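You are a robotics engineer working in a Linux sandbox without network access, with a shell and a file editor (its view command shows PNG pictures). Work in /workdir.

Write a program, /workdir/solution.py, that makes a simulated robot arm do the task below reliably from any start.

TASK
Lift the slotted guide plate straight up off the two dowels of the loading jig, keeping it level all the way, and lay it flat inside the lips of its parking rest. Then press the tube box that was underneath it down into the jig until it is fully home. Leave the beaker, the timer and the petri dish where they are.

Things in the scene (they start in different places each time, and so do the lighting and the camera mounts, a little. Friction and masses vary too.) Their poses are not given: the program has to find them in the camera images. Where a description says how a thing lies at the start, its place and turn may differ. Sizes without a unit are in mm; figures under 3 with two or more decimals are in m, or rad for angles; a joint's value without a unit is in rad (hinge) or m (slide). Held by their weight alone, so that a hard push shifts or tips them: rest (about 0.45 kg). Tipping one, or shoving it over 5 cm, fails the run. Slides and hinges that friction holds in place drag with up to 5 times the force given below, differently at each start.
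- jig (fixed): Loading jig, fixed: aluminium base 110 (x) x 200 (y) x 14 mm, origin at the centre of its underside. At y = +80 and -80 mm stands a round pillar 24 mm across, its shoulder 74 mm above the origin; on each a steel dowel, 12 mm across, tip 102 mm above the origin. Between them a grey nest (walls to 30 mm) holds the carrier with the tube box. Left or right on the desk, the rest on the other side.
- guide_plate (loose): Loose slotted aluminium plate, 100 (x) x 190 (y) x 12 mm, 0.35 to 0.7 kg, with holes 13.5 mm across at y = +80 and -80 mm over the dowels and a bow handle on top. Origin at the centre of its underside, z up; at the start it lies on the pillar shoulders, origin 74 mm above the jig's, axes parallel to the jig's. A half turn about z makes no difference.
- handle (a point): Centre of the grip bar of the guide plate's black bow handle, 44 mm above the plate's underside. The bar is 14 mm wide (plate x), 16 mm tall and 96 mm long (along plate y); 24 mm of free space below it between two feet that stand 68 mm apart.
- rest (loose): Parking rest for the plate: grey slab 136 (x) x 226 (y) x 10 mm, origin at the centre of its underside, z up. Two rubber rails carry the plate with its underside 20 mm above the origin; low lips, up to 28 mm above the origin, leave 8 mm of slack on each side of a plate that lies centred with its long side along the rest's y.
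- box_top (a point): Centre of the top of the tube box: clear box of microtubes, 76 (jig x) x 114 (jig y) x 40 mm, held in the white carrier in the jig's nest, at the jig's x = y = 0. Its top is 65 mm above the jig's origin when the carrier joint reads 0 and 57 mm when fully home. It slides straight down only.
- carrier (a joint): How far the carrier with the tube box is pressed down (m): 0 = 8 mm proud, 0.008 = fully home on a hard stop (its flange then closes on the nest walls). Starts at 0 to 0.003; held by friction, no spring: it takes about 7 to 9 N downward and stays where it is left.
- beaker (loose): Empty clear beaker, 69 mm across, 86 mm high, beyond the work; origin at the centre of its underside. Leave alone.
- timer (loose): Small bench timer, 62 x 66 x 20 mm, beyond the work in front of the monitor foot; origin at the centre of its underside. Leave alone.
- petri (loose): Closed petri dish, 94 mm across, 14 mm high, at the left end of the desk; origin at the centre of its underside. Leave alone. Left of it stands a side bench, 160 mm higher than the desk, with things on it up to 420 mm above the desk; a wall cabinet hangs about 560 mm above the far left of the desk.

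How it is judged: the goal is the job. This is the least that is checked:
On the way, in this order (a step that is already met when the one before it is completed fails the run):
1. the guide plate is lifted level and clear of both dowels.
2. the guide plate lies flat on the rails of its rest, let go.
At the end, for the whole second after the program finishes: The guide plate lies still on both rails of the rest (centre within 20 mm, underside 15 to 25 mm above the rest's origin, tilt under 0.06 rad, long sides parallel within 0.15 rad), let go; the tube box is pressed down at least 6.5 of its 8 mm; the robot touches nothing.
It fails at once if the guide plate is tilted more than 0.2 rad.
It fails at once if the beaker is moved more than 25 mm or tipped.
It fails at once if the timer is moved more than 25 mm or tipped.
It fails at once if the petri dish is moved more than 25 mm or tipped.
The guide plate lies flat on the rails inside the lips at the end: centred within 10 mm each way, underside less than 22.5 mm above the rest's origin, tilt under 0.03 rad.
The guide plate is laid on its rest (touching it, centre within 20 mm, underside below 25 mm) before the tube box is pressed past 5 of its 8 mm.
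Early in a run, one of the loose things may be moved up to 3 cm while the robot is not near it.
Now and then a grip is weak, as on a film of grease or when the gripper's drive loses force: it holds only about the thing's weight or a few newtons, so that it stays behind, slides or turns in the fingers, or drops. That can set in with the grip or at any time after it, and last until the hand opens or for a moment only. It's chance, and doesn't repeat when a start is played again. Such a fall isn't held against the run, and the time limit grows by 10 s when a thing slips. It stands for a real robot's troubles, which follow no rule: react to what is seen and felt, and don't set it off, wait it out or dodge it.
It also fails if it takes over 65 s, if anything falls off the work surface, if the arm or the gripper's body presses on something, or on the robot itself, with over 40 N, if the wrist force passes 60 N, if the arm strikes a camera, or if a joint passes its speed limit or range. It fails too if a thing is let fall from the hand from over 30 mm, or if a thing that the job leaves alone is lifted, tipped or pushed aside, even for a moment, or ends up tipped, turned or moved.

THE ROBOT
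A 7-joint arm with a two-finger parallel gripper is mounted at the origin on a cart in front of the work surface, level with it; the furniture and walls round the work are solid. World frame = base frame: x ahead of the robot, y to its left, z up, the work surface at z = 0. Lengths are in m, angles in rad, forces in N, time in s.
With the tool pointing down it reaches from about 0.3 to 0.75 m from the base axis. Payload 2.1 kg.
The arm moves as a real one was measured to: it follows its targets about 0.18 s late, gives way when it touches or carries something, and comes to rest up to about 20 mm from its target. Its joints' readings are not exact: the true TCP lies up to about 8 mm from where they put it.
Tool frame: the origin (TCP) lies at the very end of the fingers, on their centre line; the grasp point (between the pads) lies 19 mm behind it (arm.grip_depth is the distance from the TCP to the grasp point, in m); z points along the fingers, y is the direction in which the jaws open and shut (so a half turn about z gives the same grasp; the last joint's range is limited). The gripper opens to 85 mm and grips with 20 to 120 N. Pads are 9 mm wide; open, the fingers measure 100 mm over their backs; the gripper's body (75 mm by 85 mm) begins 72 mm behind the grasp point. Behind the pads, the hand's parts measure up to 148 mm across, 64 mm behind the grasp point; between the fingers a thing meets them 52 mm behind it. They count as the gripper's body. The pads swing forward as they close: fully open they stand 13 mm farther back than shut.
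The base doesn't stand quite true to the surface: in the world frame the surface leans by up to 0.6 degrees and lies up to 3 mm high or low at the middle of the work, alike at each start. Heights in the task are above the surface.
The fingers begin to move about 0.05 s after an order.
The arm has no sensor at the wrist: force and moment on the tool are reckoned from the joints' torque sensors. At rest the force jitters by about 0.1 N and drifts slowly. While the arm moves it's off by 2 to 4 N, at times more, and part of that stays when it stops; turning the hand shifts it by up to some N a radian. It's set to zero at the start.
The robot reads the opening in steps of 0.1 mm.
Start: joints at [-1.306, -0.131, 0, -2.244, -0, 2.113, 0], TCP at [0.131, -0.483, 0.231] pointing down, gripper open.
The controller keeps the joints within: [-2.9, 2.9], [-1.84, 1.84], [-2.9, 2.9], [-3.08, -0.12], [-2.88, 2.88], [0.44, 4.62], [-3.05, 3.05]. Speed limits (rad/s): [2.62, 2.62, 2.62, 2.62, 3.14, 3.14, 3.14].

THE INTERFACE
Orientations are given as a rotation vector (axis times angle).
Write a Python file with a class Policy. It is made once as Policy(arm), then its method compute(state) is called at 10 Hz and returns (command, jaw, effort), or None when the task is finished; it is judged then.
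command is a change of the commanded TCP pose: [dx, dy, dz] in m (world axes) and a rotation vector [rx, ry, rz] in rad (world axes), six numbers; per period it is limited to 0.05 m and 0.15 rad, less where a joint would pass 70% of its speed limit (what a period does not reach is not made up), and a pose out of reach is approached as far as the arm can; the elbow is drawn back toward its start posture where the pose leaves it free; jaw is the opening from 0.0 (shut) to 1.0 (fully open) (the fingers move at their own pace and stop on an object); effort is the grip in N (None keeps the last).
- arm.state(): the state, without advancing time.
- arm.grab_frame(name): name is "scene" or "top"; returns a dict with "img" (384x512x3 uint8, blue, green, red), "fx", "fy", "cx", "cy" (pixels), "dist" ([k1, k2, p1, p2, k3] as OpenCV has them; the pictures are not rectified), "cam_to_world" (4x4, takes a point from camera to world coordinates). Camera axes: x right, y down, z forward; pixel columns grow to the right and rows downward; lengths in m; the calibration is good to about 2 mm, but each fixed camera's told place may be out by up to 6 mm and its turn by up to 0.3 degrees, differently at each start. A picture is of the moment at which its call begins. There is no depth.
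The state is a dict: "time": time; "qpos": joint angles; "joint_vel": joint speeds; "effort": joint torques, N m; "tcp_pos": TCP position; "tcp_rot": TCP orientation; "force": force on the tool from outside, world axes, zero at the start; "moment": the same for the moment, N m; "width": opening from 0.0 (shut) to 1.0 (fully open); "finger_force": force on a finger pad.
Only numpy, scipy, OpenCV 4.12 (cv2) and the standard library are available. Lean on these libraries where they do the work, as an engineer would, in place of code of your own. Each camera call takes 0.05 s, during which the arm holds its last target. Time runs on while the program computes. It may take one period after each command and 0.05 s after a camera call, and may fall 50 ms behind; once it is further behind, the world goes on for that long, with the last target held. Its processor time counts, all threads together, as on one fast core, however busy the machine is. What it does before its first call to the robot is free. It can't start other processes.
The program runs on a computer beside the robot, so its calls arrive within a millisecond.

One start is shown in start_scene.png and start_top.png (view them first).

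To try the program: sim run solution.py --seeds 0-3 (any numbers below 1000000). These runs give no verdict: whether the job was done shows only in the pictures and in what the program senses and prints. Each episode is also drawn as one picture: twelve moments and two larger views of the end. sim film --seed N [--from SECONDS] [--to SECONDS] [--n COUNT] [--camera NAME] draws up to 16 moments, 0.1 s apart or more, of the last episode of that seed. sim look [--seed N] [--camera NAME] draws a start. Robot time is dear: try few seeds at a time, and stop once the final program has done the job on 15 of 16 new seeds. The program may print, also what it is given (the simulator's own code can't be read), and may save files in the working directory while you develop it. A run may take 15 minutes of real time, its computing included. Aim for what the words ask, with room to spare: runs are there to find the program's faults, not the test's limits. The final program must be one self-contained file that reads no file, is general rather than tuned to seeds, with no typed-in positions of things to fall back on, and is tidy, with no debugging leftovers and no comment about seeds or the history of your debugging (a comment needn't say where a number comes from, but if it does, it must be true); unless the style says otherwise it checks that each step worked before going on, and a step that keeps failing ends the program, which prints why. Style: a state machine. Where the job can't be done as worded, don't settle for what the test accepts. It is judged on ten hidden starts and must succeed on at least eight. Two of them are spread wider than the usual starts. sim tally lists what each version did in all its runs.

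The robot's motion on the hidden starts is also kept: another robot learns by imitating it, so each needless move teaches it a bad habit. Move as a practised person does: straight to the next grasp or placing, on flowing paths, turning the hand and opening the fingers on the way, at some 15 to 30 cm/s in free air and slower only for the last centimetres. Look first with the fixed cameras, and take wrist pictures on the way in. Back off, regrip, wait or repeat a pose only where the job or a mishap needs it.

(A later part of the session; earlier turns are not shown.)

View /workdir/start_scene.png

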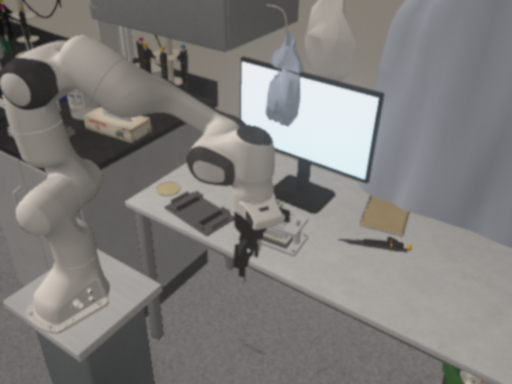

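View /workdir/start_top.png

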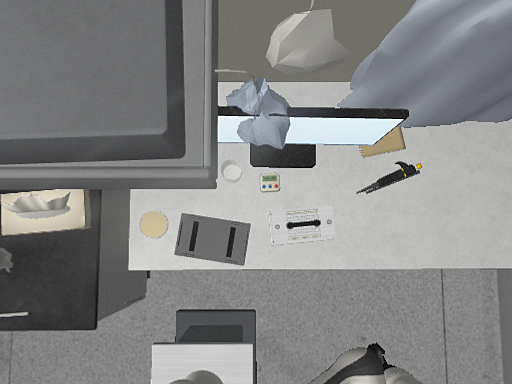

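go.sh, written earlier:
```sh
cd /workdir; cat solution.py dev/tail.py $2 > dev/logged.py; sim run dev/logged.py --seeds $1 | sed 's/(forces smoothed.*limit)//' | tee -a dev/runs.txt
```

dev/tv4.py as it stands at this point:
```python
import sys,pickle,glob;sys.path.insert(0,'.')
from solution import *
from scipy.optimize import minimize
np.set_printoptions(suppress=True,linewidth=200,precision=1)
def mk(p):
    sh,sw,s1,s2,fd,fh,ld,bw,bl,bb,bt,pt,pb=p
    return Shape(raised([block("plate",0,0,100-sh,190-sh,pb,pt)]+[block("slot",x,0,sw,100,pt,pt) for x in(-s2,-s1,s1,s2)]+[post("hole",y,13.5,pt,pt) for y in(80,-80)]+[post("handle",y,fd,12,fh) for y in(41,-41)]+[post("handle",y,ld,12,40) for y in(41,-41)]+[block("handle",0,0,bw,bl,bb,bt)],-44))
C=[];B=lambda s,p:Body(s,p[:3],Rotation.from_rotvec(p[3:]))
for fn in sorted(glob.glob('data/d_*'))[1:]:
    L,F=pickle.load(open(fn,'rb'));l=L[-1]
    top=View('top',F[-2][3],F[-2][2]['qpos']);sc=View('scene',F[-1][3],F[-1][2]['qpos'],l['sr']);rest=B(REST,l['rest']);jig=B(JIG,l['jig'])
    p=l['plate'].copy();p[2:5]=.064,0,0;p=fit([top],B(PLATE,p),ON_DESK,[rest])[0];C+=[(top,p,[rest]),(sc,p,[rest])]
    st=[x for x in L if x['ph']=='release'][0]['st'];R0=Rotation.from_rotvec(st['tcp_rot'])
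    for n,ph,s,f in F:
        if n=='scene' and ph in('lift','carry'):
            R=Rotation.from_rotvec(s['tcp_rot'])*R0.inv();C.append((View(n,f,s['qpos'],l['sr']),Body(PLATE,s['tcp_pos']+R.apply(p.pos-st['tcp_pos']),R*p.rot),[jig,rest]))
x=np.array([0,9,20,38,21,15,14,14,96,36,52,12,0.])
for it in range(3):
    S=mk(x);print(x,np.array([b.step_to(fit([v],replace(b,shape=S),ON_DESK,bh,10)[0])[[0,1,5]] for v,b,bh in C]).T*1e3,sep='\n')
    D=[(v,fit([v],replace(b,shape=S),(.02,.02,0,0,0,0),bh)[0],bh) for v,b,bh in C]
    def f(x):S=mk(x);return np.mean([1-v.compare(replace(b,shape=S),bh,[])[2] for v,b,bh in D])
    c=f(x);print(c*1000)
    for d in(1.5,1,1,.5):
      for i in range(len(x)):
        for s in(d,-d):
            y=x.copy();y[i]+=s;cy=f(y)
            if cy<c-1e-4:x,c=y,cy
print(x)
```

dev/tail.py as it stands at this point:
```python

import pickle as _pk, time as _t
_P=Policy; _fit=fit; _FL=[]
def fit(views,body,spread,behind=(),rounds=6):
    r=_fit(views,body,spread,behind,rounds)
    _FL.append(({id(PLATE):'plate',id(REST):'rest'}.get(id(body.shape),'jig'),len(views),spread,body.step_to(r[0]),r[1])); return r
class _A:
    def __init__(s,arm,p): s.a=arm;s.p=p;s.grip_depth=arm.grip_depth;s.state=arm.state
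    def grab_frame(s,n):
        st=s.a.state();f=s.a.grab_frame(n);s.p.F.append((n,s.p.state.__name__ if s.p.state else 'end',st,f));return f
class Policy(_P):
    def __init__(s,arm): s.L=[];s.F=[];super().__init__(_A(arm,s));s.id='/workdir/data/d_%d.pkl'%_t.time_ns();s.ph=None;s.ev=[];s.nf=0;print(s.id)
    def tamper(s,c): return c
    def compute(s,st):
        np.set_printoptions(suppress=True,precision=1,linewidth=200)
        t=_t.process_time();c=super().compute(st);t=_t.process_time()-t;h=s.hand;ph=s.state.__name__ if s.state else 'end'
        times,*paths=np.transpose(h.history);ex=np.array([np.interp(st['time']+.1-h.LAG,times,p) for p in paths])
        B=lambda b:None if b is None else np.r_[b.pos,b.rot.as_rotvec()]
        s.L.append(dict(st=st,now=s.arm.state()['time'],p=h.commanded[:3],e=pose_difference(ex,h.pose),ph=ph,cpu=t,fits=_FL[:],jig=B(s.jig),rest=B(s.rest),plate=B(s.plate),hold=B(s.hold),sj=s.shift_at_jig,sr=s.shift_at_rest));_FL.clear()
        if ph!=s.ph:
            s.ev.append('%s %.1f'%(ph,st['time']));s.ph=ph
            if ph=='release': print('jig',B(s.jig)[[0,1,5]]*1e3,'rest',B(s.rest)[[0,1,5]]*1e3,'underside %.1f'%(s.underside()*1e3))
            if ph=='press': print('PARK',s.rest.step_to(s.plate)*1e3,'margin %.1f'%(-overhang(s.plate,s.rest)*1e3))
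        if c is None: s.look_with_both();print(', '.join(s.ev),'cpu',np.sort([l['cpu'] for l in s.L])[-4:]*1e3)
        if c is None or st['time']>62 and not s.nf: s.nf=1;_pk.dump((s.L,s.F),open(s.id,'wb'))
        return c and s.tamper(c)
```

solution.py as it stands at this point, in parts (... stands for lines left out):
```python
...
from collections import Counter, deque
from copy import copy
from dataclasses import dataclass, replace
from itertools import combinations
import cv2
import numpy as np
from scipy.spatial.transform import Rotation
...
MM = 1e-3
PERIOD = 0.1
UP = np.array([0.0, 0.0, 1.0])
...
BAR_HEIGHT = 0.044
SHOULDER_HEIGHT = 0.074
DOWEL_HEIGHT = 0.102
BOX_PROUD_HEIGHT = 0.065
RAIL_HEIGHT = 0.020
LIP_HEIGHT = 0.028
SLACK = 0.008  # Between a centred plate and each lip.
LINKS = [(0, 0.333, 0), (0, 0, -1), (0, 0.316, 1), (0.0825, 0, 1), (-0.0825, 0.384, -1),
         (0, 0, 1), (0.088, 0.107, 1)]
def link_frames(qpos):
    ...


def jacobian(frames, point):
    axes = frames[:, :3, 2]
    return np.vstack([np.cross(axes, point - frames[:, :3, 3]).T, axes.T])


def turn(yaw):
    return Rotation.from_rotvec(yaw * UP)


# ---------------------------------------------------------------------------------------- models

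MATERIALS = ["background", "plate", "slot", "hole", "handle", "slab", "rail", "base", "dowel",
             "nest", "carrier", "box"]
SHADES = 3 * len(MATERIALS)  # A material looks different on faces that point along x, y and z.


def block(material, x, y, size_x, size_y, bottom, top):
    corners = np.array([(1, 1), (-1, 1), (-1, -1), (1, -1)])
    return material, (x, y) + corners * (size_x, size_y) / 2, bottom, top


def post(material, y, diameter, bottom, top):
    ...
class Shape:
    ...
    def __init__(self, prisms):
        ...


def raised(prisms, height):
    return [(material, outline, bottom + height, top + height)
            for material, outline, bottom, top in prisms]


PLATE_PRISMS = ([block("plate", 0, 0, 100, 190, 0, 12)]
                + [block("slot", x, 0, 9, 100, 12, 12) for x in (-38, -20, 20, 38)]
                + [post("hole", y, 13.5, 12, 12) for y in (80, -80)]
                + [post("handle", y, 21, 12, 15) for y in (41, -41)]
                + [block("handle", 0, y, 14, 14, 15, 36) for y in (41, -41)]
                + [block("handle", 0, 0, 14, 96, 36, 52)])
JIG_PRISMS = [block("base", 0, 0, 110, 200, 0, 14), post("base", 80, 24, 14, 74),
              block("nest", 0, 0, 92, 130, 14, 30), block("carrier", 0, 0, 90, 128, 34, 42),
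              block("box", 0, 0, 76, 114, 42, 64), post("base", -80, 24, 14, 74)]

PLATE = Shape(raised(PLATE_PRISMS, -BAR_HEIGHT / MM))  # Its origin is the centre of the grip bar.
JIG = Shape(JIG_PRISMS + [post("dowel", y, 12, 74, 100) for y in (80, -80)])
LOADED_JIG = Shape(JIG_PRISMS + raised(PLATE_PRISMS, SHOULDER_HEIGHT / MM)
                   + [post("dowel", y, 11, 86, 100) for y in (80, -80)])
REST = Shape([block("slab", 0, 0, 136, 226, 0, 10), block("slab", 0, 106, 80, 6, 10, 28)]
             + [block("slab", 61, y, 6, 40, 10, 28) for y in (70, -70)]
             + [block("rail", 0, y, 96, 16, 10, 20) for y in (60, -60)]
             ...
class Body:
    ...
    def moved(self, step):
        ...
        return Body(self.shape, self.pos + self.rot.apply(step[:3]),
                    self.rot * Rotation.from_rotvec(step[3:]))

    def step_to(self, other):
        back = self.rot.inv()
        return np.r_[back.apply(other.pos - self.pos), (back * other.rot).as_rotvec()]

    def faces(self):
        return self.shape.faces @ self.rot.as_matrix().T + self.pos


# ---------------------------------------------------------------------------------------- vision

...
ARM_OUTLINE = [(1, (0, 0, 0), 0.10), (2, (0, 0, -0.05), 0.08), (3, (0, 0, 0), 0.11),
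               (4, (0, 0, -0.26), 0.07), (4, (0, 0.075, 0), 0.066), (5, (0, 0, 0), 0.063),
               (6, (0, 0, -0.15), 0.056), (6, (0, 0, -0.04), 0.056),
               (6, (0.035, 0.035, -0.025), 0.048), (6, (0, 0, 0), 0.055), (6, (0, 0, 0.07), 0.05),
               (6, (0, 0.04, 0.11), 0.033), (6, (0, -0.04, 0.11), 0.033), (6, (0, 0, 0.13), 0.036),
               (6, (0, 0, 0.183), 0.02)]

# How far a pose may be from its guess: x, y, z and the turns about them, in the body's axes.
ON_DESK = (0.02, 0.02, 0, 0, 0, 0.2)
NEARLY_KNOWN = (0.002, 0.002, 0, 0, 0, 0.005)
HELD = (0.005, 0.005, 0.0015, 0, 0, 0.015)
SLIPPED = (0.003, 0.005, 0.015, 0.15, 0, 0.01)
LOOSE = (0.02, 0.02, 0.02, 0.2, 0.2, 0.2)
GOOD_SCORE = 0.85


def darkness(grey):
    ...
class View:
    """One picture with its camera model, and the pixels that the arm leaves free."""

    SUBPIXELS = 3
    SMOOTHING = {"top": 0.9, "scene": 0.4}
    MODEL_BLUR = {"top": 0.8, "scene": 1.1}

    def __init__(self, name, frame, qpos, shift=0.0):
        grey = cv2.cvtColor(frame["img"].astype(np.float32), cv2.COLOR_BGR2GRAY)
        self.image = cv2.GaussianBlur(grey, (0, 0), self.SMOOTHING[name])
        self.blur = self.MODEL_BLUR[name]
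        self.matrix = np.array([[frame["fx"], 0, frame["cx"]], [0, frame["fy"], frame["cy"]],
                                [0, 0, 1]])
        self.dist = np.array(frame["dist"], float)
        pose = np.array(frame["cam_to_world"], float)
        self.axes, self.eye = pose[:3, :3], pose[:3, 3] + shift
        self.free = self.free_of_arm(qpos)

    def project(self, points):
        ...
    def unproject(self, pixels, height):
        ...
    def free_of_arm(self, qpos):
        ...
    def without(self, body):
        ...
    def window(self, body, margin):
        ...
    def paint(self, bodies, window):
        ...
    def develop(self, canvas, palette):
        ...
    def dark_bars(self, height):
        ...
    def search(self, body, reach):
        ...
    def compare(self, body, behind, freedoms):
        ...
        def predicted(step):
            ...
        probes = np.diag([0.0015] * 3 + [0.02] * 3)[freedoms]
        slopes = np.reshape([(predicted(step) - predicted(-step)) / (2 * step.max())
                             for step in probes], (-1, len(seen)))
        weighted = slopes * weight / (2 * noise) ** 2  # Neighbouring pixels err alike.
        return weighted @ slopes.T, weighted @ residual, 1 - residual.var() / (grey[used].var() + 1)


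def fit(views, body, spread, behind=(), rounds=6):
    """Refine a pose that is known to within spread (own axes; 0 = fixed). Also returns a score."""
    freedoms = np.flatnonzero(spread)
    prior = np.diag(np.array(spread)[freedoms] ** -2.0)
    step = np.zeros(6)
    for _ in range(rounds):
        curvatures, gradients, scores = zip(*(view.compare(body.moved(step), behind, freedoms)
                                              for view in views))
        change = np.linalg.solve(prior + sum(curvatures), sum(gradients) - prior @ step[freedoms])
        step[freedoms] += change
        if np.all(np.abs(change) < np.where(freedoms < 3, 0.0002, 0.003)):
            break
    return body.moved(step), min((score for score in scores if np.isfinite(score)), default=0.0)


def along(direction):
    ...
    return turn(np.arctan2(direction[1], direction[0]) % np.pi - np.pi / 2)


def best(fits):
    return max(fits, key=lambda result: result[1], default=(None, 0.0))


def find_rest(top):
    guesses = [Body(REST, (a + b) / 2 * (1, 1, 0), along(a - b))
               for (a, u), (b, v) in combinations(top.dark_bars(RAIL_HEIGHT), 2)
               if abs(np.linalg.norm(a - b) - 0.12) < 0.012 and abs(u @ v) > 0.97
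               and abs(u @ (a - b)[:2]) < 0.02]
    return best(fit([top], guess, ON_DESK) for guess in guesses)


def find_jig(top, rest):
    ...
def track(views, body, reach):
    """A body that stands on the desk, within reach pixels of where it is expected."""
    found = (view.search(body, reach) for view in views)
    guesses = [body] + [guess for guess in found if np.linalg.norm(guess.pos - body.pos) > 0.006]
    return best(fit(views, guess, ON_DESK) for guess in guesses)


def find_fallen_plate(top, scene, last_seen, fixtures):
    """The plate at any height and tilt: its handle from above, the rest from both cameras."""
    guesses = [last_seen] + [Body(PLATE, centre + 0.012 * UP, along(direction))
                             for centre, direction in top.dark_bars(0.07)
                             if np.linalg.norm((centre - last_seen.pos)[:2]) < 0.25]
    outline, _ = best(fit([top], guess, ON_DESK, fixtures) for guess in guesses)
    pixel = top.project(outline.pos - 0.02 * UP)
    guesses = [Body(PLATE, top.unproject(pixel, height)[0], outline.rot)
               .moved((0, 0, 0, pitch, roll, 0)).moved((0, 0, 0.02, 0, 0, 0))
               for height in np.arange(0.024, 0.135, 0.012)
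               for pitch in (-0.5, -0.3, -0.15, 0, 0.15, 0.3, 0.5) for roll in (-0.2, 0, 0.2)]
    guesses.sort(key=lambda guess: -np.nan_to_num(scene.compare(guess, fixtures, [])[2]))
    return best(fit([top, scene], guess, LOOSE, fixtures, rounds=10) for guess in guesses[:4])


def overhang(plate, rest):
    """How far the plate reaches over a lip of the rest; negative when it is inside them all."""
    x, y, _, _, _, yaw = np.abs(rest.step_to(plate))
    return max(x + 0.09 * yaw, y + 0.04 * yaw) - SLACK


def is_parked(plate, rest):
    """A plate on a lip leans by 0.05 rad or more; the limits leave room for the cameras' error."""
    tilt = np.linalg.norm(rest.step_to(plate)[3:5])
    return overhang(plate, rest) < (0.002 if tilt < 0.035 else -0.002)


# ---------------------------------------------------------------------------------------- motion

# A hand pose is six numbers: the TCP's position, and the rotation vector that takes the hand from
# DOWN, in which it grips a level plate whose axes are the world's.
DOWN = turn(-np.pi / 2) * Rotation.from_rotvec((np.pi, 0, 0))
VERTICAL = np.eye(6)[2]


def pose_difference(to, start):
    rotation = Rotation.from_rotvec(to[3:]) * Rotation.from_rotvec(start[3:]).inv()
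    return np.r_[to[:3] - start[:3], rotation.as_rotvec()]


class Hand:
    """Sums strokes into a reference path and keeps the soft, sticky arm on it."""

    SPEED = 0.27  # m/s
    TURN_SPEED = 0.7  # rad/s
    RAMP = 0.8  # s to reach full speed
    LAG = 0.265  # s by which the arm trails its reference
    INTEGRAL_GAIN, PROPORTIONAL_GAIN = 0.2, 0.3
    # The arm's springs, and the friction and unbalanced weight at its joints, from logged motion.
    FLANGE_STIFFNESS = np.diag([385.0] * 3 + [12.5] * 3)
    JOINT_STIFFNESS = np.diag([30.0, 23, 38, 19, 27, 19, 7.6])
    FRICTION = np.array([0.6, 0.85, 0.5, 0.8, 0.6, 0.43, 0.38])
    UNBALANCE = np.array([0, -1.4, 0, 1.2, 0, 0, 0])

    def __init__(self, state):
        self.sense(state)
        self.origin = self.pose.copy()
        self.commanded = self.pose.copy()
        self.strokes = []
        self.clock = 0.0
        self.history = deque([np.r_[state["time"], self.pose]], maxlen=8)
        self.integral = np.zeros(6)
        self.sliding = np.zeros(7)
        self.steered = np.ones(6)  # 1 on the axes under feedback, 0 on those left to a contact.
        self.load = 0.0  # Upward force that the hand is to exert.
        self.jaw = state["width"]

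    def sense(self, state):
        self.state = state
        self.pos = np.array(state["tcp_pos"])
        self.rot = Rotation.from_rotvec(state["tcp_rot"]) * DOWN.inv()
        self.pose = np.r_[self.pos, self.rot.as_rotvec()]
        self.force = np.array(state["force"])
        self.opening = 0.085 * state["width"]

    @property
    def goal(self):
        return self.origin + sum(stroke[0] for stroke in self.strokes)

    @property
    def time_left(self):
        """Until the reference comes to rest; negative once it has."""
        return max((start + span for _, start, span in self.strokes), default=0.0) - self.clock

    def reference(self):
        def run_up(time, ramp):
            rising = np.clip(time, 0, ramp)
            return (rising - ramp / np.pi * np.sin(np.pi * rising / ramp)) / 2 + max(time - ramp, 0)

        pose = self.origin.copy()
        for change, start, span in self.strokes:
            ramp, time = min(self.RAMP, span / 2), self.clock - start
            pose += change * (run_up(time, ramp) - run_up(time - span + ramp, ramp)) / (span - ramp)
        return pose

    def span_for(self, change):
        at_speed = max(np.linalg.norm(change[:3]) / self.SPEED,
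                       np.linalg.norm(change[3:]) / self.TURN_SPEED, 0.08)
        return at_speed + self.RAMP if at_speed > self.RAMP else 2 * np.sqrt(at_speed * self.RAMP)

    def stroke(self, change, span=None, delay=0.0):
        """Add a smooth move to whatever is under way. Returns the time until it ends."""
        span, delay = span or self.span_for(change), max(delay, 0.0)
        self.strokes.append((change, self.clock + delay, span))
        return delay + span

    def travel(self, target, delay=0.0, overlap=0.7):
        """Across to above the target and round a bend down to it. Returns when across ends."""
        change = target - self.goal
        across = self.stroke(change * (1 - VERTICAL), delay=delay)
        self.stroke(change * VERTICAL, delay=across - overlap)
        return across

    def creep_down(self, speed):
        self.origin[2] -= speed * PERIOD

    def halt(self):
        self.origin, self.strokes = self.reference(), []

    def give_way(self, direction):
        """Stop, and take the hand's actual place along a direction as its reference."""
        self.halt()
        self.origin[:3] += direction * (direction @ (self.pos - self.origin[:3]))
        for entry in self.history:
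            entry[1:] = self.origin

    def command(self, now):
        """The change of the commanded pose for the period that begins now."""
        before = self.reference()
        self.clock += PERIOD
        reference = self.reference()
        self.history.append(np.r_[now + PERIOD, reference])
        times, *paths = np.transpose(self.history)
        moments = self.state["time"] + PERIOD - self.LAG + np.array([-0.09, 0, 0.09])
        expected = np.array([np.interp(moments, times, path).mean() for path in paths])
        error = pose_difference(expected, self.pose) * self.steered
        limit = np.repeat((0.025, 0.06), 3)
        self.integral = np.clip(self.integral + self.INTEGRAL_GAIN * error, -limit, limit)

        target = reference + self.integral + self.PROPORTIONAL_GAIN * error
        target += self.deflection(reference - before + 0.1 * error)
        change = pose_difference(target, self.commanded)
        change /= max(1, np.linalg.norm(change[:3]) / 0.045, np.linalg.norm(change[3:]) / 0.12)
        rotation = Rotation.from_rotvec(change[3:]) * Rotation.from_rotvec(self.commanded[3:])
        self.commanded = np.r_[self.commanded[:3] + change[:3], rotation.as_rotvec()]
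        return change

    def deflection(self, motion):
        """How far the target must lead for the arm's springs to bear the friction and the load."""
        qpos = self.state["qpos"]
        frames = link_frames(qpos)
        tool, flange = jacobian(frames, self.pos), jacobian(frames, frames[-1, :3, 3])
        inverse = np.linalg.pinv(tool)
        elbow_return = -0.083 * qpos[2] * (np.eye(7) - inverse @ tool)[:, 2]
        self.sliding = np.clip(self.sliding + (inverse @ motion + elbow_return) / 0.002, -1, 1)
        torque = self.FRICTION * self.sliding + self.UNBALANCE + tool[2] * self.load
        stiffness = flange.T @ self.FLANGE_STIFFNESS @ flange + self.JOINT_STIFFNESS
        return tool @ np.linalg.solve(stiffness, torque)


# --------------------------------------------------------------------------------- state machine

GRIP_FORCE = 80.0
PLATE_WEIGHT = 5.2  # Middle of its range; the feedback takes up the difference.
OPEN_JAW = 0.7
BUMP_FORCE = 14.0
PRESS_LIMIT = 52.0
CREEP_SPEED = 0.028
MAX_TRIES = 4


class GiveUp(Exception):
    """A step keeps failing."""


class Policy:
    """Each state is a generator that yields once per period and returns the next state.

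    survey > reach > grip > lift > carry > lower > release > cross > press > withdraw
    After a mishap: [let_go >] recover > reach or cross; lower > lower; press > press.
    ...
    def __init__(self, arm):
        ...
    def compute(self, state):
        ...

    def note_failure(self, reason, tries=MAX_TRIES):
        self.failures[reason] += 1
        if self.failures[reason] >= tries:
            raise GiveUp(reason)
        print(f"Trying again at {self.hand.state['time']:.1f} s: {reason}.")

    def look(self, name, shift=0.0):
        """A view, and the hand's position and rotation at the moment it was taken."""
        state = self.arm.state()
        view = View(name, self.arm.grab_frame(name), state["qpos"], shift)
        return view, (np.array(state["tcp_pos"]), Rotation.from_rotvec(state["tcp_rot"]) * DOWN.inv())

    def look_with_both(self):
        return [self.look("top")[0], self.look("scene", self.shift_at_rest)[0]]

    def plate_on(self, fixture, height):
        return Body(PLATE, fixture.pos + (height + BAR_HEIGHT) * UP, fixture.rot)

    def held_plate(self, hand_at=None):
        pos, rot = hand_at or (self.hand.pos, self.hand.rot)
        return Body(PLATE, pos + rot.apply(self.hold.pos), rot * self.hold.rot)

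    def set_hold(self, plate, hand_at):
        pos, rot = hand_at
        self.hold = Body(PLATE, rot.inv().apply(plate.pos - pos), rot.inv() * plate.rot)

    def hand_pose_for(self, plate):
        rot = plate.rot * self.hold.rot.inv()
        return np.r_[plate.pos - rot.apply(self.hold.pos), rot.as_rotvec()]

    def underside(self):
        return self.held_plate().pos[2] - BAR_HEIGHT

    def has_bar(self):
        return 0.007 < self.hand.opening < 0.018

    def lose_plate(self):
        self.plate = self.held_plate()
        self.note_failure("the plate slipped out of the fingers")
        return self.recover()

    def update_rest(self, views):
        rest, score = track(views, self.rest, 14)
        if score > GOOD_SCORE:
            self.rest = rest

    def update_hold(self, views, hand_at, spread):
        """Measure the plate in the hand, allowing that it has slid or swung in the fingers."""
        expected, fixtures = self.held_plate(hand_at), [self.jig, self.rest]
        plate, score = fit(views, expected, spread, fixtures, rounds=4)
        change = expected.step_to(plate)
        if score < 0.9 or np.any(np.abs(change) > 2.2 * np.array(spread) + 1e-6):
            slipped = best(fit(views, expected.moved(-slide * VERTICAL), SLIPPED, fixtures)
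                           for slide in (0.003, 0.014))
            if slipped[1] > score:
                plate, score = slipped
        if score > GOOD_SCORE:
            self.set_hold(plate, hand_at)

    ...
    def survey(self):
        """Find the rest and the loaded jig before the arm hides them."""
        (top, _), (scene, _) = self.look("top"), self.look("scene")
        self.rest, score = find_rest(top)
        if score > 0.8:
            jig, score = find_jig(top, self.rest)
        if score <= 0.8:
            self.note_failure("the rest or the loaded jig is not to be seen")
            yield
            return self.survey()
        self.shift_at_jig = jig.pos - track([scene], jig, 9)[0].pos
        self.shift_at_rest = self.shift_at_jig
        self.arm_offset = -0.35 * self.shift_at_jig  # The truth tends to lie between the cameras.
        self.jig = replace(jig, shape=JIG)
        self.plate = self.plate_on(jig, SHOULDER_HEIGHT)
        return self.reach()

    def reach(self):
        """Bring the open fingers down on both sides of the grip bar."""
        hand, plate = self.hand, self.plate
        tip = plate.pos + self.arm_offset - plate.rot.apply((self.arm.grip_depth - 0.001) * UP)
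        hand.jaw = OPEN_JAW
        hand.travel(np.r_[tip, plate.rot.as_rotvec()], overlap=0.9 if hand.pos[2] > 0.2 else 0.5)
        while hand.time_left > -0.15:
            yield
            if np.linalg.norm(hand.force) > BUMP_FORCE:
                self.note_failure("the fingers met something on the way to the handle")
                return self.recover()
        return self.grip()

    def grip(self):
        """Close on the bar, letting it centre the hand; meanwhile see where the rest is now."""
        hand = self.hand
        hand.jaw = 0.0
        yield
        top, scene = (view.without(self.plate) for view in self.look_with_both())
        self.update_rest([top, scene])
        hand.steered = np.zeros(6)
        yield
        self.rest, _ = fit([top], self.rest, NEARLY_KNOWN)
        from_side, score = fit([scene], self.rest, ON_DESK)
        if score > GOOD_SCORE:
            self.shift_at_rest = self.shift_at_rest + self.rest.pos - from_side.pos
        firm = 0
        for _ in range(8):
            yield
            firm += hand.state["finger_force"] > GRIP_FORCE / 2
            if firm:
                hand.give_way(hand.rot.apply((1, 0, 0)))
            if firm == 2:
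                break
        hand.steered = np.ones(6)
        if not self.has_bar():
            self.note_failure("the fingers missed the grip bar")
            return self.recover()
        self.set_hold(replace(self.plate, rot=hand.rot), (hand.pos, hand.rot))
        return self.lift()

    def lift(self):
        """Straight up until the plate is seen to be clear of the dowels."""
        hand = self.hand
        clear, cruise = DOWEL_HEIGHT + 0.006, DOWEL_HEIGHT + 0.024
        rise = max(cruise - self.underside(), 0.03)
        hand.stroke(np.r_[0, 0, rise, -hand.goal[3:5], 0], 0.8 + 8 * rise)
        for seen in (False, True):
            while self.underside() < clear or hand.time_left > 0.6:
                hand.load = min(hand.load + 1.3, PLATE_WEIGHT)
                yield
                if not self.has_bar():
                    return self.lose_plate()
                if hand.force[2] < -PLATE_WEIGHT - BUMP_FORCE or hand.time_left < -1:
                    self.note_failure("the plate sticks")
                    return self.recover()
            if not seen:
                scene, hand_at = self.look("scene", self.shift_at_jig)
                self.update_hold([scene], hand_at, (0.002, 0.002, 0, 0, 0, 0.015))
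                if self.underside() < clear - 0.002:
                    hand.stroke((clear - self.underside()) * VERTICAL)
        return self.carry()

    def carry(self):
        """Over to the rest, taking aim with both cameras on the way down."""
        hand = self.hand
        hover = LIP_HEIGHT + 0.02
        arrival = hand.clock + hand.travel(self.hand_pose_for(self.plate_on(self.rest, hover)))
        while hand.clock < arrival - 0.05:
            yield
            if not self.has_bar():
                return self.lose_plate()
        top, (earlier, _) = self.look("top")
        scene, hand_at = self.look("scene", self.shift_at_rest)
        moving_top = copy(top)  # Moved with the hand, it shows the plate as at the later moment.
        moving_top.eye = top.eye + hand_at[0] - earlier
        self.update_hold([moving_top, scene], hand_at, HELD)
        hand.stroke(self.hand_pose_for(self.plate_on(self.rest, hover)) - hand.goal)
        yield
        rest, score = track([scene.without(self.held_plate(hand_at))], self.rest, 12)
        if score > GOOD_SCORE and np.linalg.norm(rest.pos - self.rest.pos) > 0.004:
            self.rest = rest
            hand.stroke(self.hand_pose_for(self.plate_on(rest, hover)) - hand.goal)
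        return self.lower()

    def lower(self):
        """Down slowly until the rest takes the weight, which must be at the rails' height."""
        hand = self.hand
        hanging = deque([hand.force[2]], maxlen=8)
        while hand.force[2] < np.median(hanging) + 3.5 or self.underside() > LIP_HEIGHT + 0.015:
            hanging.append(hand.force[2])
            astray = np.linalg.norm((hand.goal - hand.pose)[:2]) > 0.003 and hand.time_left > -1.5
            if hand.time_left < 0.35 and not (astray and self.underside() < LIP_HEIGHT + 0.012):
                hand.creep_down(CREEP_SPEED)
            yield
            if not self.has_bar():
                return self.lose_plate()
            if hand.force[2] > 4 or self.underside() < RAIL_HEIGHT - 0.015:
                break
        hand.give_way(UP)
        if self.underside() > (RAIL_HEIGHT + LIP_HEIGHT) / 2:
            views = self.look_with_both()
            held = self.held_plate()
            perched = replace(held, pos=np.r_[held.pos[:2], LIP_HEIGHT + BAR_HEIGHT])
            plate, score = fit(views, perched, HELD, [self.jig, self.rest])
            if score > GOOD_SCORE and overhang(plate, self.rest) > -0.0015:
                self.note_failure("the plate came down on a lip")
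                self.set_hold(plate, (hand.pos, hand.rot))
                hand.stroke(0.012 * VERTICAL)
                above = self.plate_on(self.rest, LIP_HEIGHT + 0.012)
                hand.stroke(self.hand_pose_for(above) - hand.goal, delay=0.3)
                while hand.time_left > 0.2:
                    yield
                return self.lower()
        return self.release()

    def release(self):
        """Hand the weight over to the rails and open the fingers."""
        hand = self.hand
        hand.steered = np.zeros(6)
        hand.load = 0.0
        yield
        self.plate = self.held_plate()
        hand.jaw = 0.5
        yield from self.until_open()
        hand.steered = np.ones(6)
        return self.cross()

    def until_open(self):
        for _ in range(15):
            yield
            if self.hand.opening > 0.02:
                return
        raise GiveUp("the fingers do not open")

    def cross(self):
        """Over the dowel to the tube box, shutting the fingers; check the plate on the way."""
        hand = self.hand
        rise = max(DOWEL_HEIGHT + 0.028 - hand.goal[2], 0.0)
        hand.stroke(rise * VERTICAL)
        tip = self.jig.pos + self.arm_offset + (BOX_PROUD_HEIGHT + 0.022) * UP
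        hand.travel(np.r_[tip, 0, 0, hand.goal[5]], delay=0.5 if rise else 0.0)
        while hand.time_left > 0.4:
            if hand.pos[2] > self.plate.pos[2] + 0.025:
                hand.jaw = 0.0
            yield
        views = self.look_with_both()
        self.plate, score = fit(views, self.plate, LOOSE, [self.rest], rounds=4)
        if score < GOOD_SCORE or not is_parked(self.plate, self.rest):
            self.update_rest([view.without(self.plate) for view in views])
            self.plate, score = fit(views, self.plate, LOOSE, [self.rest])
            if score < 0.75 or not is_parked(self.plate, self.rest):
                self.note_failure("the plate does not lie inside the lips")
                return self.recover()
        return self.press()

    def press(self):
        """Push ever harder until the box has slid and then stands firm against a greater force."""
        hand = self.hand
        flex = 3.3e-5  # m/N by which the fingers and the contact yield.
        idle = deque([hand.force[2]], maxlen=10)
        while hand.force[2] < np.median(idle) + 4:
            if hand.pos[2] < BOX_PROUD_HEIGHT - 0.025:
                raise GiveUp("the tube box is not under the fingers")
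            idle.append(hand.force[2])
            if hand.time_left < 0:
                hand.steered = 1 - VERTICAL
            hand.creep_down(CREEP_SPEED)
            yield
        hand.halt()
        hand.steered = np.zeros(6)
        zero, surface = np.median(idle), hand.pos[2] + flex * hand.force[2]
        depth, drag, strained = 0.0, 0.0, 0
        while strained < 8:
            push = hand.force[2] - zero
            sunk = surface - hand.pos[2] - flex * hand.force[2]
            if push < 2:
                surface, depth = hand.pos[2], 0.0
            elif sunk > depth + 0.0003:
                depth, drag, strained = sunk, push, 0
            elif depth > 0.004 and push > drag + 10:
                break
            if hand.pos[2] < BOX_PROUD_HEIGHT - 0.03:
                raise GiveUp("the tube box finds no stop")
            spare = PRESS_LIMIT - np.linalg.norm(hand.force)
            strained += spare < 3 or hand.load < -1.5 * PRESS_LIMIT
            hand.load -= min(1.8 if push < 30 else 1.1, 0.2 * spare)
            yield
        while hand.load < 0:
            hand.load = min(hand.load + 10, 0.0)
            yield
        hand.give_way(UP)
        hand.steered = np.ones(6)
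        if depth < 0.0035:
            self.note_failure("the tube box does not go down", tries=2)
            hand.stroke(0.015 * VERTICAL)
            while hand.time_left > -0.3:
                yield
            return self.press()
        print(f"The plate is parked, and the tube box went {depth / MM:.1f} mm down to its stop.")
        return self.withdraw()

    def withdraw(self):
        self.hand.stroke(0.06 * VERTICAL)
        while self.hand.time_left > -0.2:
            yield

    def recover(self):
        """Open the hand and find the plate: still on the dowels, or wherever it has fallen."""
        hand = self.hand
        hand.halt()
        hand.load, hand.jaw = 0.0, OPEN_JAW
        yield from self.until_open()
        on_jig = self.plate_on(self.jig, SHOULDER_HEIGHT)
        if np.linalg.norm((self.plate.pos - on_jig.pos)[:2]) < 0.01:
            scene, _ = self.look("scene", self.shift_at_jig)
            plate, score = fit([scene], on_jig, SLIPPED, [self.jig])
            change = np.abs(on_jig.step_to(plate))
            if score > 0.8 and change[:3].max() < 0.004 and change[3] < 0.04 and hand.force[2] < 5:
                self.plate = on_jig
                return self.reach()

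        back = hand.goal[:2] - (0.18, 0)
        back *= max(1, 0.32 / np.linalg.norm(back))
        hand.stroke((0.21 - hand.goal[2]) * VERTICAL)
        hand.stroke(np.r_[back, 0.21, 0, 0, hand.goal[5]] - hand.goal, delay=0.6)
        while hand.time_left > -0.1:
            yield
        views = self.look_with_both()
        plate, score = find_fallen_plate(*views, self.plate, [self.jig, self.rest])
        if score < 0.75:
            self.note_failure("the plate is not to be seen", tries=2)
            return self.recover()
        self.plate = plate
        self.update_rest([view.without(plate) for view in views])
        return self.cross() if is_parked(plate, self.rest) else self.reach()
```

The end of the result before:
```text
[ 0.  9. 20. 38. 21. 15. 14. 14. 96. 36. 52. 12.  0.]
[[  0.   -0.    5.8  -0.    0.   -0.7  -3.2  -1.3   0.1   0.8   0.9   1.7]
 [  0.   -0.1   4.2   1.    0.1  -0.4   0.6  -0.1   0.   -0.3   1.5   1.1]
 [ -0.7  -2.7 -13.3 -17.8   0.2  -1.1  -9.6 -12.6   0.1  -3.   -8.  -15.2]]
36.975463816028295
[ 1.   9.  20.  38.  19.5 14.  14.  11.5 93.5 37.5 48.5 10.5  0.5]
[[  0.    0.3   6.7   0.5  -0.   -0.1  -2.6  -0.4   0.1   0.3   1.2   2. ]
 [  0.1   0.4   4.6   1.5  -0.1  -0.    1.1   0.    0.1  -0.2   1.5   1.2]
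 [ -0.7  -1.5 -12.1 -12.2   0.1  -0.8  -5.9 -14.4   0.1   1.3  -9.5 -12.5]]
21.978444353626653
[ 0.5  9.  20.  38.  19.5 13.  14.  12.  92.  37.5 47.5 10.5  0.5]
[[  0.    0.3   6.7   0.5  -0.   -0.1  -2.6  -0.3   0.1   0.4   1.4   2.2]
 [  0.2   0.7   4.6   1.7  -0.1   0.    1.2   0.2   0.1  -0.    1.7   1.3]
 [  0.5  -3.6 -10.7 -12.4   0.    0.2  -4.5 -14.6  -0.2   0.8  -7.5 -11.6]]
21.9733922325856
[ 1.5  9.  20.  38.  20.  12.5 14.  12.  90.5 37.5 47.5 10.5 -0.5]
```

```bash
cd /workdir; python3 - <<'E'
s=open('dev/tv4.py').read()
s=s[:s.index("x=np.array([0,9")].replace("n=='scene' and ph in('lift','carry')","ph in('lift','carry')").replace("s['qpos'],l['sr'])","s['qpos'],l['sr']*(n=='scene'))")
s+='''
S=mk([1,9,20,38,20,14,14,12,93,37,49,11,0])
for v,b,bh in C:
    b=replace(b,shape=S);print(v.blur,round(b.pos[2],3),*[b.step_to(fit([v],b,sp,bh,10)[0])*1e3 for sp in(ON_DESK,(.02,.02,0,.1,0,.1),(.02,.02,0,.1,.1,.1))])
'''
open('dev/tv5.py','w').write(s)
E
python3 dev/tv5.py
```

```text
0.8 0.064 [0.  0.2 0.  0.  0.  0.1] [  0.    0.9   0.  -19.1   0.   -1. ] [ -0.1   0.7   0.  -15.   -6.5  -0.7]
1.1 0.064 [ 0.1  0.2  0.   0.   0.  -2.4] [0.1 0.1 0.  5.5 0.  0.6] [ 0.   0.2  0.   4.9 -8.7 -0.6]
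1.1 0.161 [  6.6   4.5   0.   -0.   -0.  -10.8] [ 6.4  4.2 -0.  11.6  0.   1.3] [  5.8   4.1   0.   10.4 -22.3  -0.9]
0.8 0.126 [ 0.1  1.2  0.  -0.  -0.   5.1] [0.3 1.  0.  5.  0.  2.8] [  2.9   2.2  -0.  -30.4  80.4   3.6]
1.1 0.117 [  0.3   1.3  -0.   -0.    0.  -12.7] [ 0.2  1.3  0.   9.1 -0.  -6.6] [ 0.5  1.3  0.  11.  15.4 -2.7]
0.8 0.064 [-0.  -0.1  0.   0.   0.  -0.2] [-0.  -0.5  0.  10.8  0.   0.1] [-0.1 -0.5  0.   9.8 -3.9 -0.2]
1.1 0.064 [-0.5 -0.1  0.   0.   0.  -1.6] [-0.4 -0.2  0.   5.6  0.   3.7] [ -1.   -0.1   0.    3.7 -26.9  -0. ]
1.1 0.158 [-3.   0.9  0.   0.  -0.  -8.7] [-2.7  1.2 -0.   9.2  0.  -2.4] [-2.5  1.1 -0.  10.3 16.9  0.9]
0.8 0.113 [0. 0. 0. 0. 0. 0.] [0. 0. 0. 0. 0. 0.] [0. 0. 0. 0. 0. 0.]
1.1 0.105 [ -0.7   0.    0.    0.    0.  -14.3] [-0.7 -0.2  0.  14.2  0.   0.3] [-0.5 -0.2  0.  13.6  0.  -0.6]
0.8 0.064 [ 0.1 -0.   0.   0.   0.   0. ] [ 0.1 -0.8  0.  23.2  0.   0.9] [ -0.3  -0.4   0.   12.7 -19.2   0.8]
1.1 0.064 [ 0.1 -0.1  0.   0.   0.  -0.8] [ 0.3 -0.6  0.  11.9  0.  10.6] [ -0.   -0.5   0.   11.  -20.1   6.1]
1.1 0.158 [ 1.1  1.4  0.   0.   0.  -9.5] [ 1.2  1.4  0.  17.2  0.   5.5] [ 1.2  1.2 -0.  18.  12.9  7.6]
0.8 0.13 [ 1.2  0.6 -0.  -0.   0.  -3.6] [ 1.2  0.7  0.   2.7 -0.  -3.5] [  -2.8    0.5    0.     8.6 -113.6   -1.9]
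1.1 0.121 [  2.    1.3  -0.    0.   -0.  -11.1] [ 2.1  1.1  0.   8.6  0.  -4.4] [ 2.3  1.1 -0.   8.7 19.9 -1.9]
```

```bash
cd /workdir; cat > dev/ed.py <<'E'
s=open('/workdir/solution.py').read()
def rep(a,b):
    global s
    assert s.count(a)>=1,a
    s=s.replace(a,b)
def span(a,b,new):
    global s
    i=s.index(a);j=s.index(b,i) if b else len(s);s=s[:i]+new+s[j:]
def save(): open('/workdir/solution.py','w').write(s)
E
cd dev; python3 - <<'E'
from ed import *
span('PLATE_PRISMS = ','JIG_PRISMS','''# Parts with rounded edges are drawn a little under size.
PLATE_PRISMS = ([block("plate", 0, 0, 99, 189, 0, 11)]
                + [block("slot", x, 0, 9, 100, 11, 11) for x in (-38, -20, 20, 38)]
                + [post("hole", y, 13.5, 11, 11) for y in (80, -80)]
                + [post("handle", y, 20, 12, 14) for y in (41, -41)]
                + [post("handle", y, 14, 12, 40) for y in (41, -41)]
                + [block("handle", 0, 0, 12, 93, 37, 49)])
''')
rep('''    def faces(self):''','''    def carried_by(self, pos, rot):
        """From a hand's frame to the world."""
        return Body(self.shape, pos + rot.apply(self.pos), rot * self.rot)

    def faces(self):''')
rep('''def turn(yaw):
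    return Rotation.from_rotvec(yaw * UP)
''','''def turn(yaw):
    return Rotation.from_rotvec(yaw * UP)


# The hand's rotation is counted from DOWN, in which it grips a plate whose axes are the world's.
DOWN = turn(-np.pi / 2) * Rotation.from_rotvec((np.pi, 0, 0))


def hand_frame(state):
    return np.array(state["tcp_pos"]), Rotation.from_rotvec(state["tcp_rot"]) * DOWN.inv()
''')
span("# A hand pose is six","VERTICAL =","# A hand pose is six numbers: the TCP's position and the hand's rotation vector.\n")
rep("HELD = (0.005, 0.005, 0.0015, 0, 0, 0.015)","JUST_LIFTED = (0.0015, 0.002, 0, 0.02, 0, 0.01)\nCARRIED = (0.005, 0.005, 0.0015, 0.02, 0, 0.01)")
rep("def __init__(self, name, frame, qpos, shift=0.0):","def __init__(self, name, frame, state, shift):")
rep("self.free = self.free_of_arm(qpos)",'self.free = self.free_of_arm(state["qpos"])\n        self.hand = hand_frame(state)')
span("def fit(views","        change = np.linalg.solve(prior",'''def fit(views, body, spread, behind=(), rounds=6, held=False):
    """Refine a pose that is known to within spread (0 = fixed). Also returns a score up to 1.

    A held body's pose is in the hand's frame, so its views may be of different moments.
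    """
    freedoms = np.flatnonzero(spread)
    prior = np.diag(np.array(spread)[freedoms] ** -2.0)
    placed = [(view, body.carried_by(*view.hand) if held else body) for view in views]
    step = np.zeros(6)
    for _ in range(rounds):
        curvatures, gradients, scores = zip(*(view.compare(guess.moved(step), behind, freedoms)
                                              for view, guess in placed))
''')
span("    found = (view.search","def find_fallen",'''    guesses = [body] + [view.search(body, reach) for view in views]
    return fit(views, ranked(views, guesses)[0], ON_DESK)


''')
rep("def find_rest(top):",'''def ranked(views, guesses, behind=()):
    """The guesses, the best match first."""
    return sorted(guesses, reverse=True,
                  key=lambda guess: np.nansum([view.compare(guess, behind, [])[2] for view in views]))


def find_rest(top):
    """The rest, found by its two parallel rails, 120 mm apart."""''')
span("    guesses.sort(","def overhang",'''    return best(fit([top, scene], guess, LOOSE, fixtures, rounds=10)
                for guess in ranked([scene], guesses, fixtures)[:4])


''')
rep("its handle from above, the rest from both cameras","first its outline from above, then from both sides")
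rep("LAG = 0.265","LAG = 0.283");rep("= 0.2, 0.3","= 0.09, 0.55")
rep("[0.6, 0.85, 0.5, 0.8, 0.6, 0.43, 0.38]","[0.55, 0.8, 0.47, 0.75, 0.55, 0.4, 0.35]")
span('        self.pos = np.array(state["tcp_pos"])','        self.pose =','        self.pos, self.rot = hand_frame(state)\n')
rep("def reference(self):","def reference(self, ahead=0.0):");rep("self.clock - start\n","self.clock + ahead - start\n")
span("        at_speed = max(","    def stroke",'''        at_speed = max(np.linalg.norm(change[:3]) / self.SPEED,
                       np.linalg.norm(change[3:]) / self.TURN_SPEED)
        if at_speed > self.RAMP:
            return at_speed + self.RAMP
        return np.clip(2.6 * np.sqrt(at_speed), 0.5, 2 * self.RAMP)

''')
rep("def stroke(self, change, span=None, delay=0.0):","def stroke(self, change, delay=0.0):");rep("span or self.span_for","self.span_for")
span("    def travel(","    def creep_down",'''    def travel(self, target, delay=0.0):
        """Across to above the target and round a bend down to it. Returns when across ends."""
        above = np.r_[target[:2], min(self.goal[2], CEILING), target[3:]]
        across = self.stroke(above - self.goal, delay)
        self.stroke(target - above, across - 0.75)
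        return across

''')
rep("VERTICAL = np.eye(6)[2]\n","VERTICAL = np.eye(6)[2]\nCEILING = 0.16  # With the TCP no higher than this, the wrist passes under the wall cabinet.\n")
rep('''        before = self.reference()
        self.clock += PERIOD
        reference = self.reference()
''','''        self.clock += PERIOD
        before, reference, after = (self.reference(ahead) for ahead in (-PERIOD, 0, PERIOD))
''')
rep("        change = pose_difference(target, self.commanded)","        target[2] += 0.35 * (before - 2 * reference + after)[2]  # Against the arm's inertia.\n        change = pose_difference(target, self.commanded)")
rep("    After a mishap: [let_go >] recover > reach or cross; lower > lower; press > press.","    After a mishap: [set_back >] recover > reach or cross; lower > realign > lower; press > press.")
span("    def look(self","    def hand_pose_for",'''    def look(self, name, shift=0.0):
        state = self.arm.state()
        return View(name, self.arm.grab_frame(name), state, shift)

    def look_with_both(self):
        """One picture per period, so that the arm keeps moving."""
        top = self.look("top")
        yield
        return [top, self.look("scene", self.shift_at_rest)]

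    def held_plate(self):
        return self.hold.carried_by(self.hand.pos, self.hand.rot)

    def set_hold(self, plate):
        back = self.hand.rot.inv()
        self.hold = Body(PLATE, back.apply(plate.pos - self.hand.pos), back * plate.rot)

''')
rep("self.plate_on(","plate_on(")
rep("def overhang(",'''def plate_on(fixture, height):
    """The plate centred over the jig or the rest, with its underside at a height."""
    return Body(PLATE, fixture.pos + (height + BAR_HEIGHT) * UP, fixture.rot)


def overhang(''')
span("    def lose_plate","    def update_rest",'''    def lose_plate(self):
        self.note_failure("the plate slipped out of the fingers")
        return self.recover()

''')
span("    def update_hold","    # States",'''    def update_hold(self, views, spread):
        """Measure the plate in the hand, allowing that it has slid or swung in the fingers."""
        fixtures = [self.jig, self.rest]
        hold, score = fit(views, self.hold, spread, fixtures, rounds=4, held=True)
        if score < 0.9 or np.any(np.abs(self.hold.step_to(hold)) > 2 * np.array(spread) + 1e-6):
            slipped = best(fit(views, self.hold.moved(-slide * VERTICAL), SLIPPED, fixtures, held=True)
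                           for slide in (0.003, 0.014))
            if slipped[1] > score - 0.005:
                hold, score = slipped
        if score > GOOD_SCORE:
            self.hold = hold

    def until_open(self):
        for _ in range(15):
            yield
            if self.hand.opening > 0.02:
                return
        raise GiveUp("the fingers do not open")

    def until_done(self, overtime):
        while self.hand.time_left > -overtime:
            yield

''')
rep('(top, _), (scene, _) = self.look','top, scene = self.look')
rep("], overlap=0.9 if hand.pos[2] > 0.2 else 0.5)","])")
span("        hand.jaw = 0.0\n        yield\n        top, scene","        self.rest, _ = fit([top]",'''        hand.jaw = 0.0
        top, scene = (view.without(self.plate) for view in (yield from self.look_with_both()))
        self.update_rest([top, scene])
        hand.steered = np.zeros(6)
        yield
''')
rep("rot=hand.rot), (hand.pos, hand.rot))","rot=hand.rot))")
span("    def lift(self)","    def release(self)",'''    def lift(self):
        """Straight up until the plate is seen to be level and clear of the dowels."""
        hand = self.hand
        start, clear, cruise = hand.goal, DOWEL_HEIGHT + 0.006, DOWEL_HEIGHT + 0.024
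        hand.stroke(np.r_[0, 0, max(cruise - self.underside(), 0.015), -start[3:5], 0])
        seen = False
        while not seen or self.underside() < clear:
            hand.load = min(hand.load + 1.3, PLATE_WEIGHT)
            yield
            if not self.has_bar():
                return self.lose_plate()
            if hand.state["finger_force"] < GRIP_FORCE / 2 and hand.reference()[2] < start[2] + 0.02:
                self.note_failure("the grip has gone weak")
                return self.set_back(start)
            if hand.force[2] < -PLATE_WEIGHT - BUMP_FORCE or hand.time_left < -1:
                self.note_failure("the plate sticks")
                return self.set_back(start)
            if not seen and self.underside() > clear and hand.time_left < 0.6:
                self.update_hold([self.look("scene", self.shift_at_jig)], JUST_LIFTED)
                seen = True
                shortfall = self.hand_pose_for(plate_on(self.jig, cruise)) - hand.goal
                if shortfall[2] > 0.004 or np.linalg.norm(shortfall[3:5]) > 0.04:
                    hand.stroke(np.r_[0, 0, min(shortfall[2], CEILING - hand.goal[2]), shortfall[3:5], 0])
        return self.carry()

    def set_back(self, start):
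        """Put a plate that has barely risen down again where it was."""
        hand = self.hand
        hand.halt()
        hand.load = 0.0
        hand.stroke(start - hand.goal)
        while hand.time_left > -0.2 and hand.force[2] < 5:
            if max(hand.pos[2], hand.reference()[2]) < start[2] + 0.002:
                break
            yield
        return self.recover()

    def carry(self):
        """Over to the rest, taking aim with both cameras on the way down."""
        hand = self.hand

        def hover():
            return self.hand_pose_for(plate_on(self.rest, LIP_HEIGHT + 0.02))

        arrival = hand.clock + hand.travel(hover())
        while hand.clock < arrival - 0.05:
            yield
            if not self.has_bar():
                return self.lose_plate()
        top, scene = yield from self.look_with_both()
        self.update_hold([top, scene], CARRIED)
        hand.stroke(hover() - hand.goal)
        yield
        rest, score = track([scene.without(self.hold.carried_by(*scene.hand))], self.rest, 12)
        if score > GOOD_SCORE and np.linalg.norm(rest.pos - self.rest.pos) > 0.006:
            self.rest = rest
            hand.stroke(hover() - hand.goal)
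        return self.lower()

    def lower(self):
        """Down slowly until the rest takes the weight, which must be at the rails' height."""
        hand = self.hand
        hanging = deque(maxlen=8)
        while self.underside() > RAIL_HEIGHT - 0.02:
            hanging.append(hand.force[2])
            height = hand.pos[2]
            astray = np.linalg.norm((hand.goal - hand.pose)[:2]) > 0.004 and hand.time_left > -1.5
            if hand.time_left < 0.35 and not (astray and 0 < self.underside() - LIP_HEIGHT < 0.012):
                hand.creep_down(CREEP_SPEED)
            yield
            if not self.has_bar():
                return self.lose_plate()
            stalled = hand.pos[2] > height - 0.001 and hand.time_left < 0
            if hand.force[2] - np.median(hanging) > (3.5 if stalled else 7):
                break
        else:
            raise GiveUp("the rest is not under the plate")
        hand.give_way(UP)
        too_high = (RAIL_HEIGHT + LIP_HEIGHT) / 2
        if self.underside() > too_high:
            views, fixtures = (yield from self.look_with_both()), [self.jig, self.rest]
            plate, _ = fit(views, self.held_plate(), SLIPPED, fixtures, rounds=8)
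            if plate.pos[2] - BAR_HEIGHT > too_high:
                perched = replace(plate, pos=np.r_[plate.pos[:2], LIP_HEIGHT + BAR_HEIGHT])
                plate, score = fit(views, perched, CARRIED, fixtures)
                if score > GOOD_SCORE and overhang(plate, self.rest) > -0.0015:
                    self.note_failure("the plate came down on a lip")
                    self.set_hold(plate)
                    return self.realign()
        return self.release()

    def realign(self):
        hand = self.hand
        hand.stroke(0.012 * VERTICAL)
        hand.stroke(self.hand_pose_for(plate_on(self.rest, LIP_HEIGHT + 0.012)) - hand.goal, 0.3)
        yield from self.until_done(0)
        return self.lower()

''')
i=s.index("    def release(self)") if 0 else None
import ed
i=ed.s.rindex("    def until_open");j=ed.s.index("    def cross");ed.s=ed.s[:i]+ed.s[j:]
rep("while hand.time_left > 0.4:","while hand.time_left > 0.35:")
rep("views = self.look_with_both()","views = yield from self.look_with_both()")
rep("delay=0.5 if rise else 0.0","delay=0.65 if rise else 0.0")
rep("""            while hand.time_left > -0.3:
                yield
""","            yield from self.until_done(0.3)\n")
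rep("""        while self.hand.time_left > -0.2:
            yield
""","        yield from self.until_done(0.2)\n")
span("    def recover(self)",None,'''    def recover(self):
        """Open the hand and find the plate: still where it was gripped, or wherever it lies now."""
        hand = self.hand
        fixtures = [self.jig, self.rest]
        hand.halt()
        hand.load, hand.jaw = 0.0, OPEN_JAW
        yield from self.until_open()
        if np.linalg.norm((self.plate.pos - hand.pos)[:2]) < 0.025 and hand.force[2] < 5:
            plate, score = fit([self.look("scene", self.shift_at_jig)], self.plate, SLIPPED, fixtures)
            change = np.abs(self.plate.step_to(plate))
            if score > GOOD_SCORE and change[:3].max() < 0.004 and change[3] < 0.04:
                return self.reach()

        back = hand.goal[:2] - (0.2, 0)  # Out of the top camera's way.
        back *= max(1, 0.32 / np.linalg.norm(back))
        rising = hand.stroke((CEILING - hand.goal[2]) * VERTICAL)
        hand.stroke(np.r_[back, CEILING, 0, 0, hand.goal[5]] - hand.goal, rising - 0.7)
        yield from self.until_done(0)
        views = yield from self.look_with_both()
        plate, score = find_fallen_plate(*views, self.plate, fixtures)
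        if score < 0.75:
            self.note_failure("the plate is not to be seen", tries=2)
            return self.recover()
        self.plate = plate
        self.update_rest([view.without(plate) for view in views])
        return self.cross() if is_parked(plate, self.rest) else self.reach()
''')
rep('''top.dark_bars(0.07)
                             if np.linalg.norm((centre - last_seen.pos)[:2]) < 0.25]''','''top.dark_bars(0.07)
                             if any(np.linalg.norm(centre - body.pos) < 0.3 for body in fixtures)]''')
save()
t=open('tail.py').read()
t=t.replace("behind=(),rounds=6):","*a,**k):").replace("spread,behind,rounds)","spread,*a,**k)").replace("s.look_with_both();","list(s.look_with_both());")
open('tail.py','w').write(t)
E
cd ..; bash dev/go.sh 3-8
```

```text
seed 3: ran (17.52 s, 0.07 s of it while the program computed)
  peaks : {'wrist_N': 31.7, 'joint_speed': 0.25}
  printed:
    /workdir/data/d_1799217681164654799.pkl
    jig [ 529.2 -435.7   37.3] rest [ 531.5 -136.  -150.3] underside 18.4
    PARK [-2.4 -3.2 63.4  2.5 -6.2  3.7] margin 4.7
    The plate is parked, and the tube box went 5.3 mm down to its stop.
    reach 0.0, grip 3.2, lift 3.8, carry 4.7, lower 6.9, release 8.5, cross 8.8, press 11.5, withdraw 14.6, end 16.1 cpu [ 83.7  89.9  93.4 223.8]
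seed 4: ran (18.31 s, 0.06 s of it while the program computed)
  peaks : {'wrist_N': 33.19, 'joint_speed': 0.28}
  printed:
    /workdir/data/d_1799217681207068522.pkl
    jig [ 481.8 -115.6 -188.9] rest [ 508.1 -439.3 -148.8] underside 16.2
    PARK [ -4.2  -1.   63.6  -2.5 -13.4 -12. ] margin 2.7
    The plate is parked, and the tube box went 6.2 mm down to its stop.
    reach 0.0, grip 3.5, lift 4.1, carry 5.2, lower 7.5, release 9.2, cross 9.5, press 12.4, withdraw 15.4, end 16.9 cpu [ 94.2 111.4 206.3 216.6]
seed 5: ran (19.85 s, 0.2 s of it while the program computed)
  peaks : {'wrist_N': 42.72, 'joint_speed': 0.32}
  printed:
    /workdir/data/d_1799217681204331455.pkl
    jig [ 527.2 -476.1  -99.2] rest [ 472.7  -49.2 -213.9] underside 18.5
    PARK [ -3.7  -5.2  63.2  -2.9  -7.  -13.5] margin 2.3
    The plate is parked, and the tube box went 6.0 mm down to its stop.
    reach 0.0, grip 3.2, lift 3.8, carry 4.7, lower 7.5, release 9.3, cross 9.7, press 12.8, withdraw 16.9, end 18.4 cpu [ 66.3  86.2 191.7 240.3]
seed 6: ran (17.75 s, 0.1 s of it while the program computed)
  peaks : {'wrist_N': 33.68, 'joint_speed': 0.28}
  printed:
    /workdir/data/d_1799217681035449741.pkl
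    jig [457.3 -88.  -51. ] rest [ 537.7 -380.6  -72.9] underside 22.4
    PARK [  1.5   1.6  64.1   4.7 -24.2  -5.6] margin 6.0
    The plate is parked, and the tube box went 5.4 mm down to its stop.
    reach 0.0, grip 3.5, lift 4.2, carry 5.0, lower 7.3, release 8.7, cross 9.0, press 11.8, withdraw 14.8, end 16.4 cpu [ 76.   99.6 105.3 173. ]
seed 7: ran (19.55 s)
  peaks : {'wrist_N': 31.82, 'joint_speed': 0.27}
  printed:
    /workdir/data/d_1799217713760283894.pkl
    jig [552.   -5.5   2.1] rest [ 460.6 -499.9   87.1] underside 22.1
    PARK [  2.6   1.6  64.2   1.5 -16.1   1.7] margin 5.2
    The plate is parked, and the tube box went 6.9 mm down to its stop.
    reach 0.0, grip 3.9, lift 4.5, carry 5.4, lower 8.4, release 9.8, cross 10.1, press 13.5, withdraw 16.6, end 18.1 cpu [ 53.8  58.1  87.2 105.7]
seed 8: ran (18.2 s, 0.05 s of it while the program computed)
  peaks : {'wrist_N': 34.22, 'joint_speed': 0.31}
  printed:
    /workdir/data/d_1799217712923940386.pkl
    jig [ 487.4 -140.4  126.8] rest [ 490.6 -509.9  -57.1] underside 20.2
    PARK [ -0.3   0.1  63.9  -1.1 -18.9  -0.3] margin 7.7
    The plate is parked, and the tube box went 7.5 mm down to its stop.
    reach 0.0, grip 3.5, lift 4.0, carry 5.0, lower 7.5, release 8.9, cross 9.2, press 12.2, withdraw 15.3, end 16.8 cpu [ 60.9  66.8 102.  147.6]
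seed 3 drawn, picture: /workdir/pics/film_31_3.png
seed 4 drawn, picture: /workdir/pics/film_31_4.png
seed 5 drawn, picture: /workdir/pics/film_31_5.png
seed 6 drawn, picture: /workdir/pics/film_31_6.png
seed 7 drawn, picture: /workdir/pics/film_31_7.png
seed 8 drawn, picture: /workdir/pics/film_31_8.png
6 run
```

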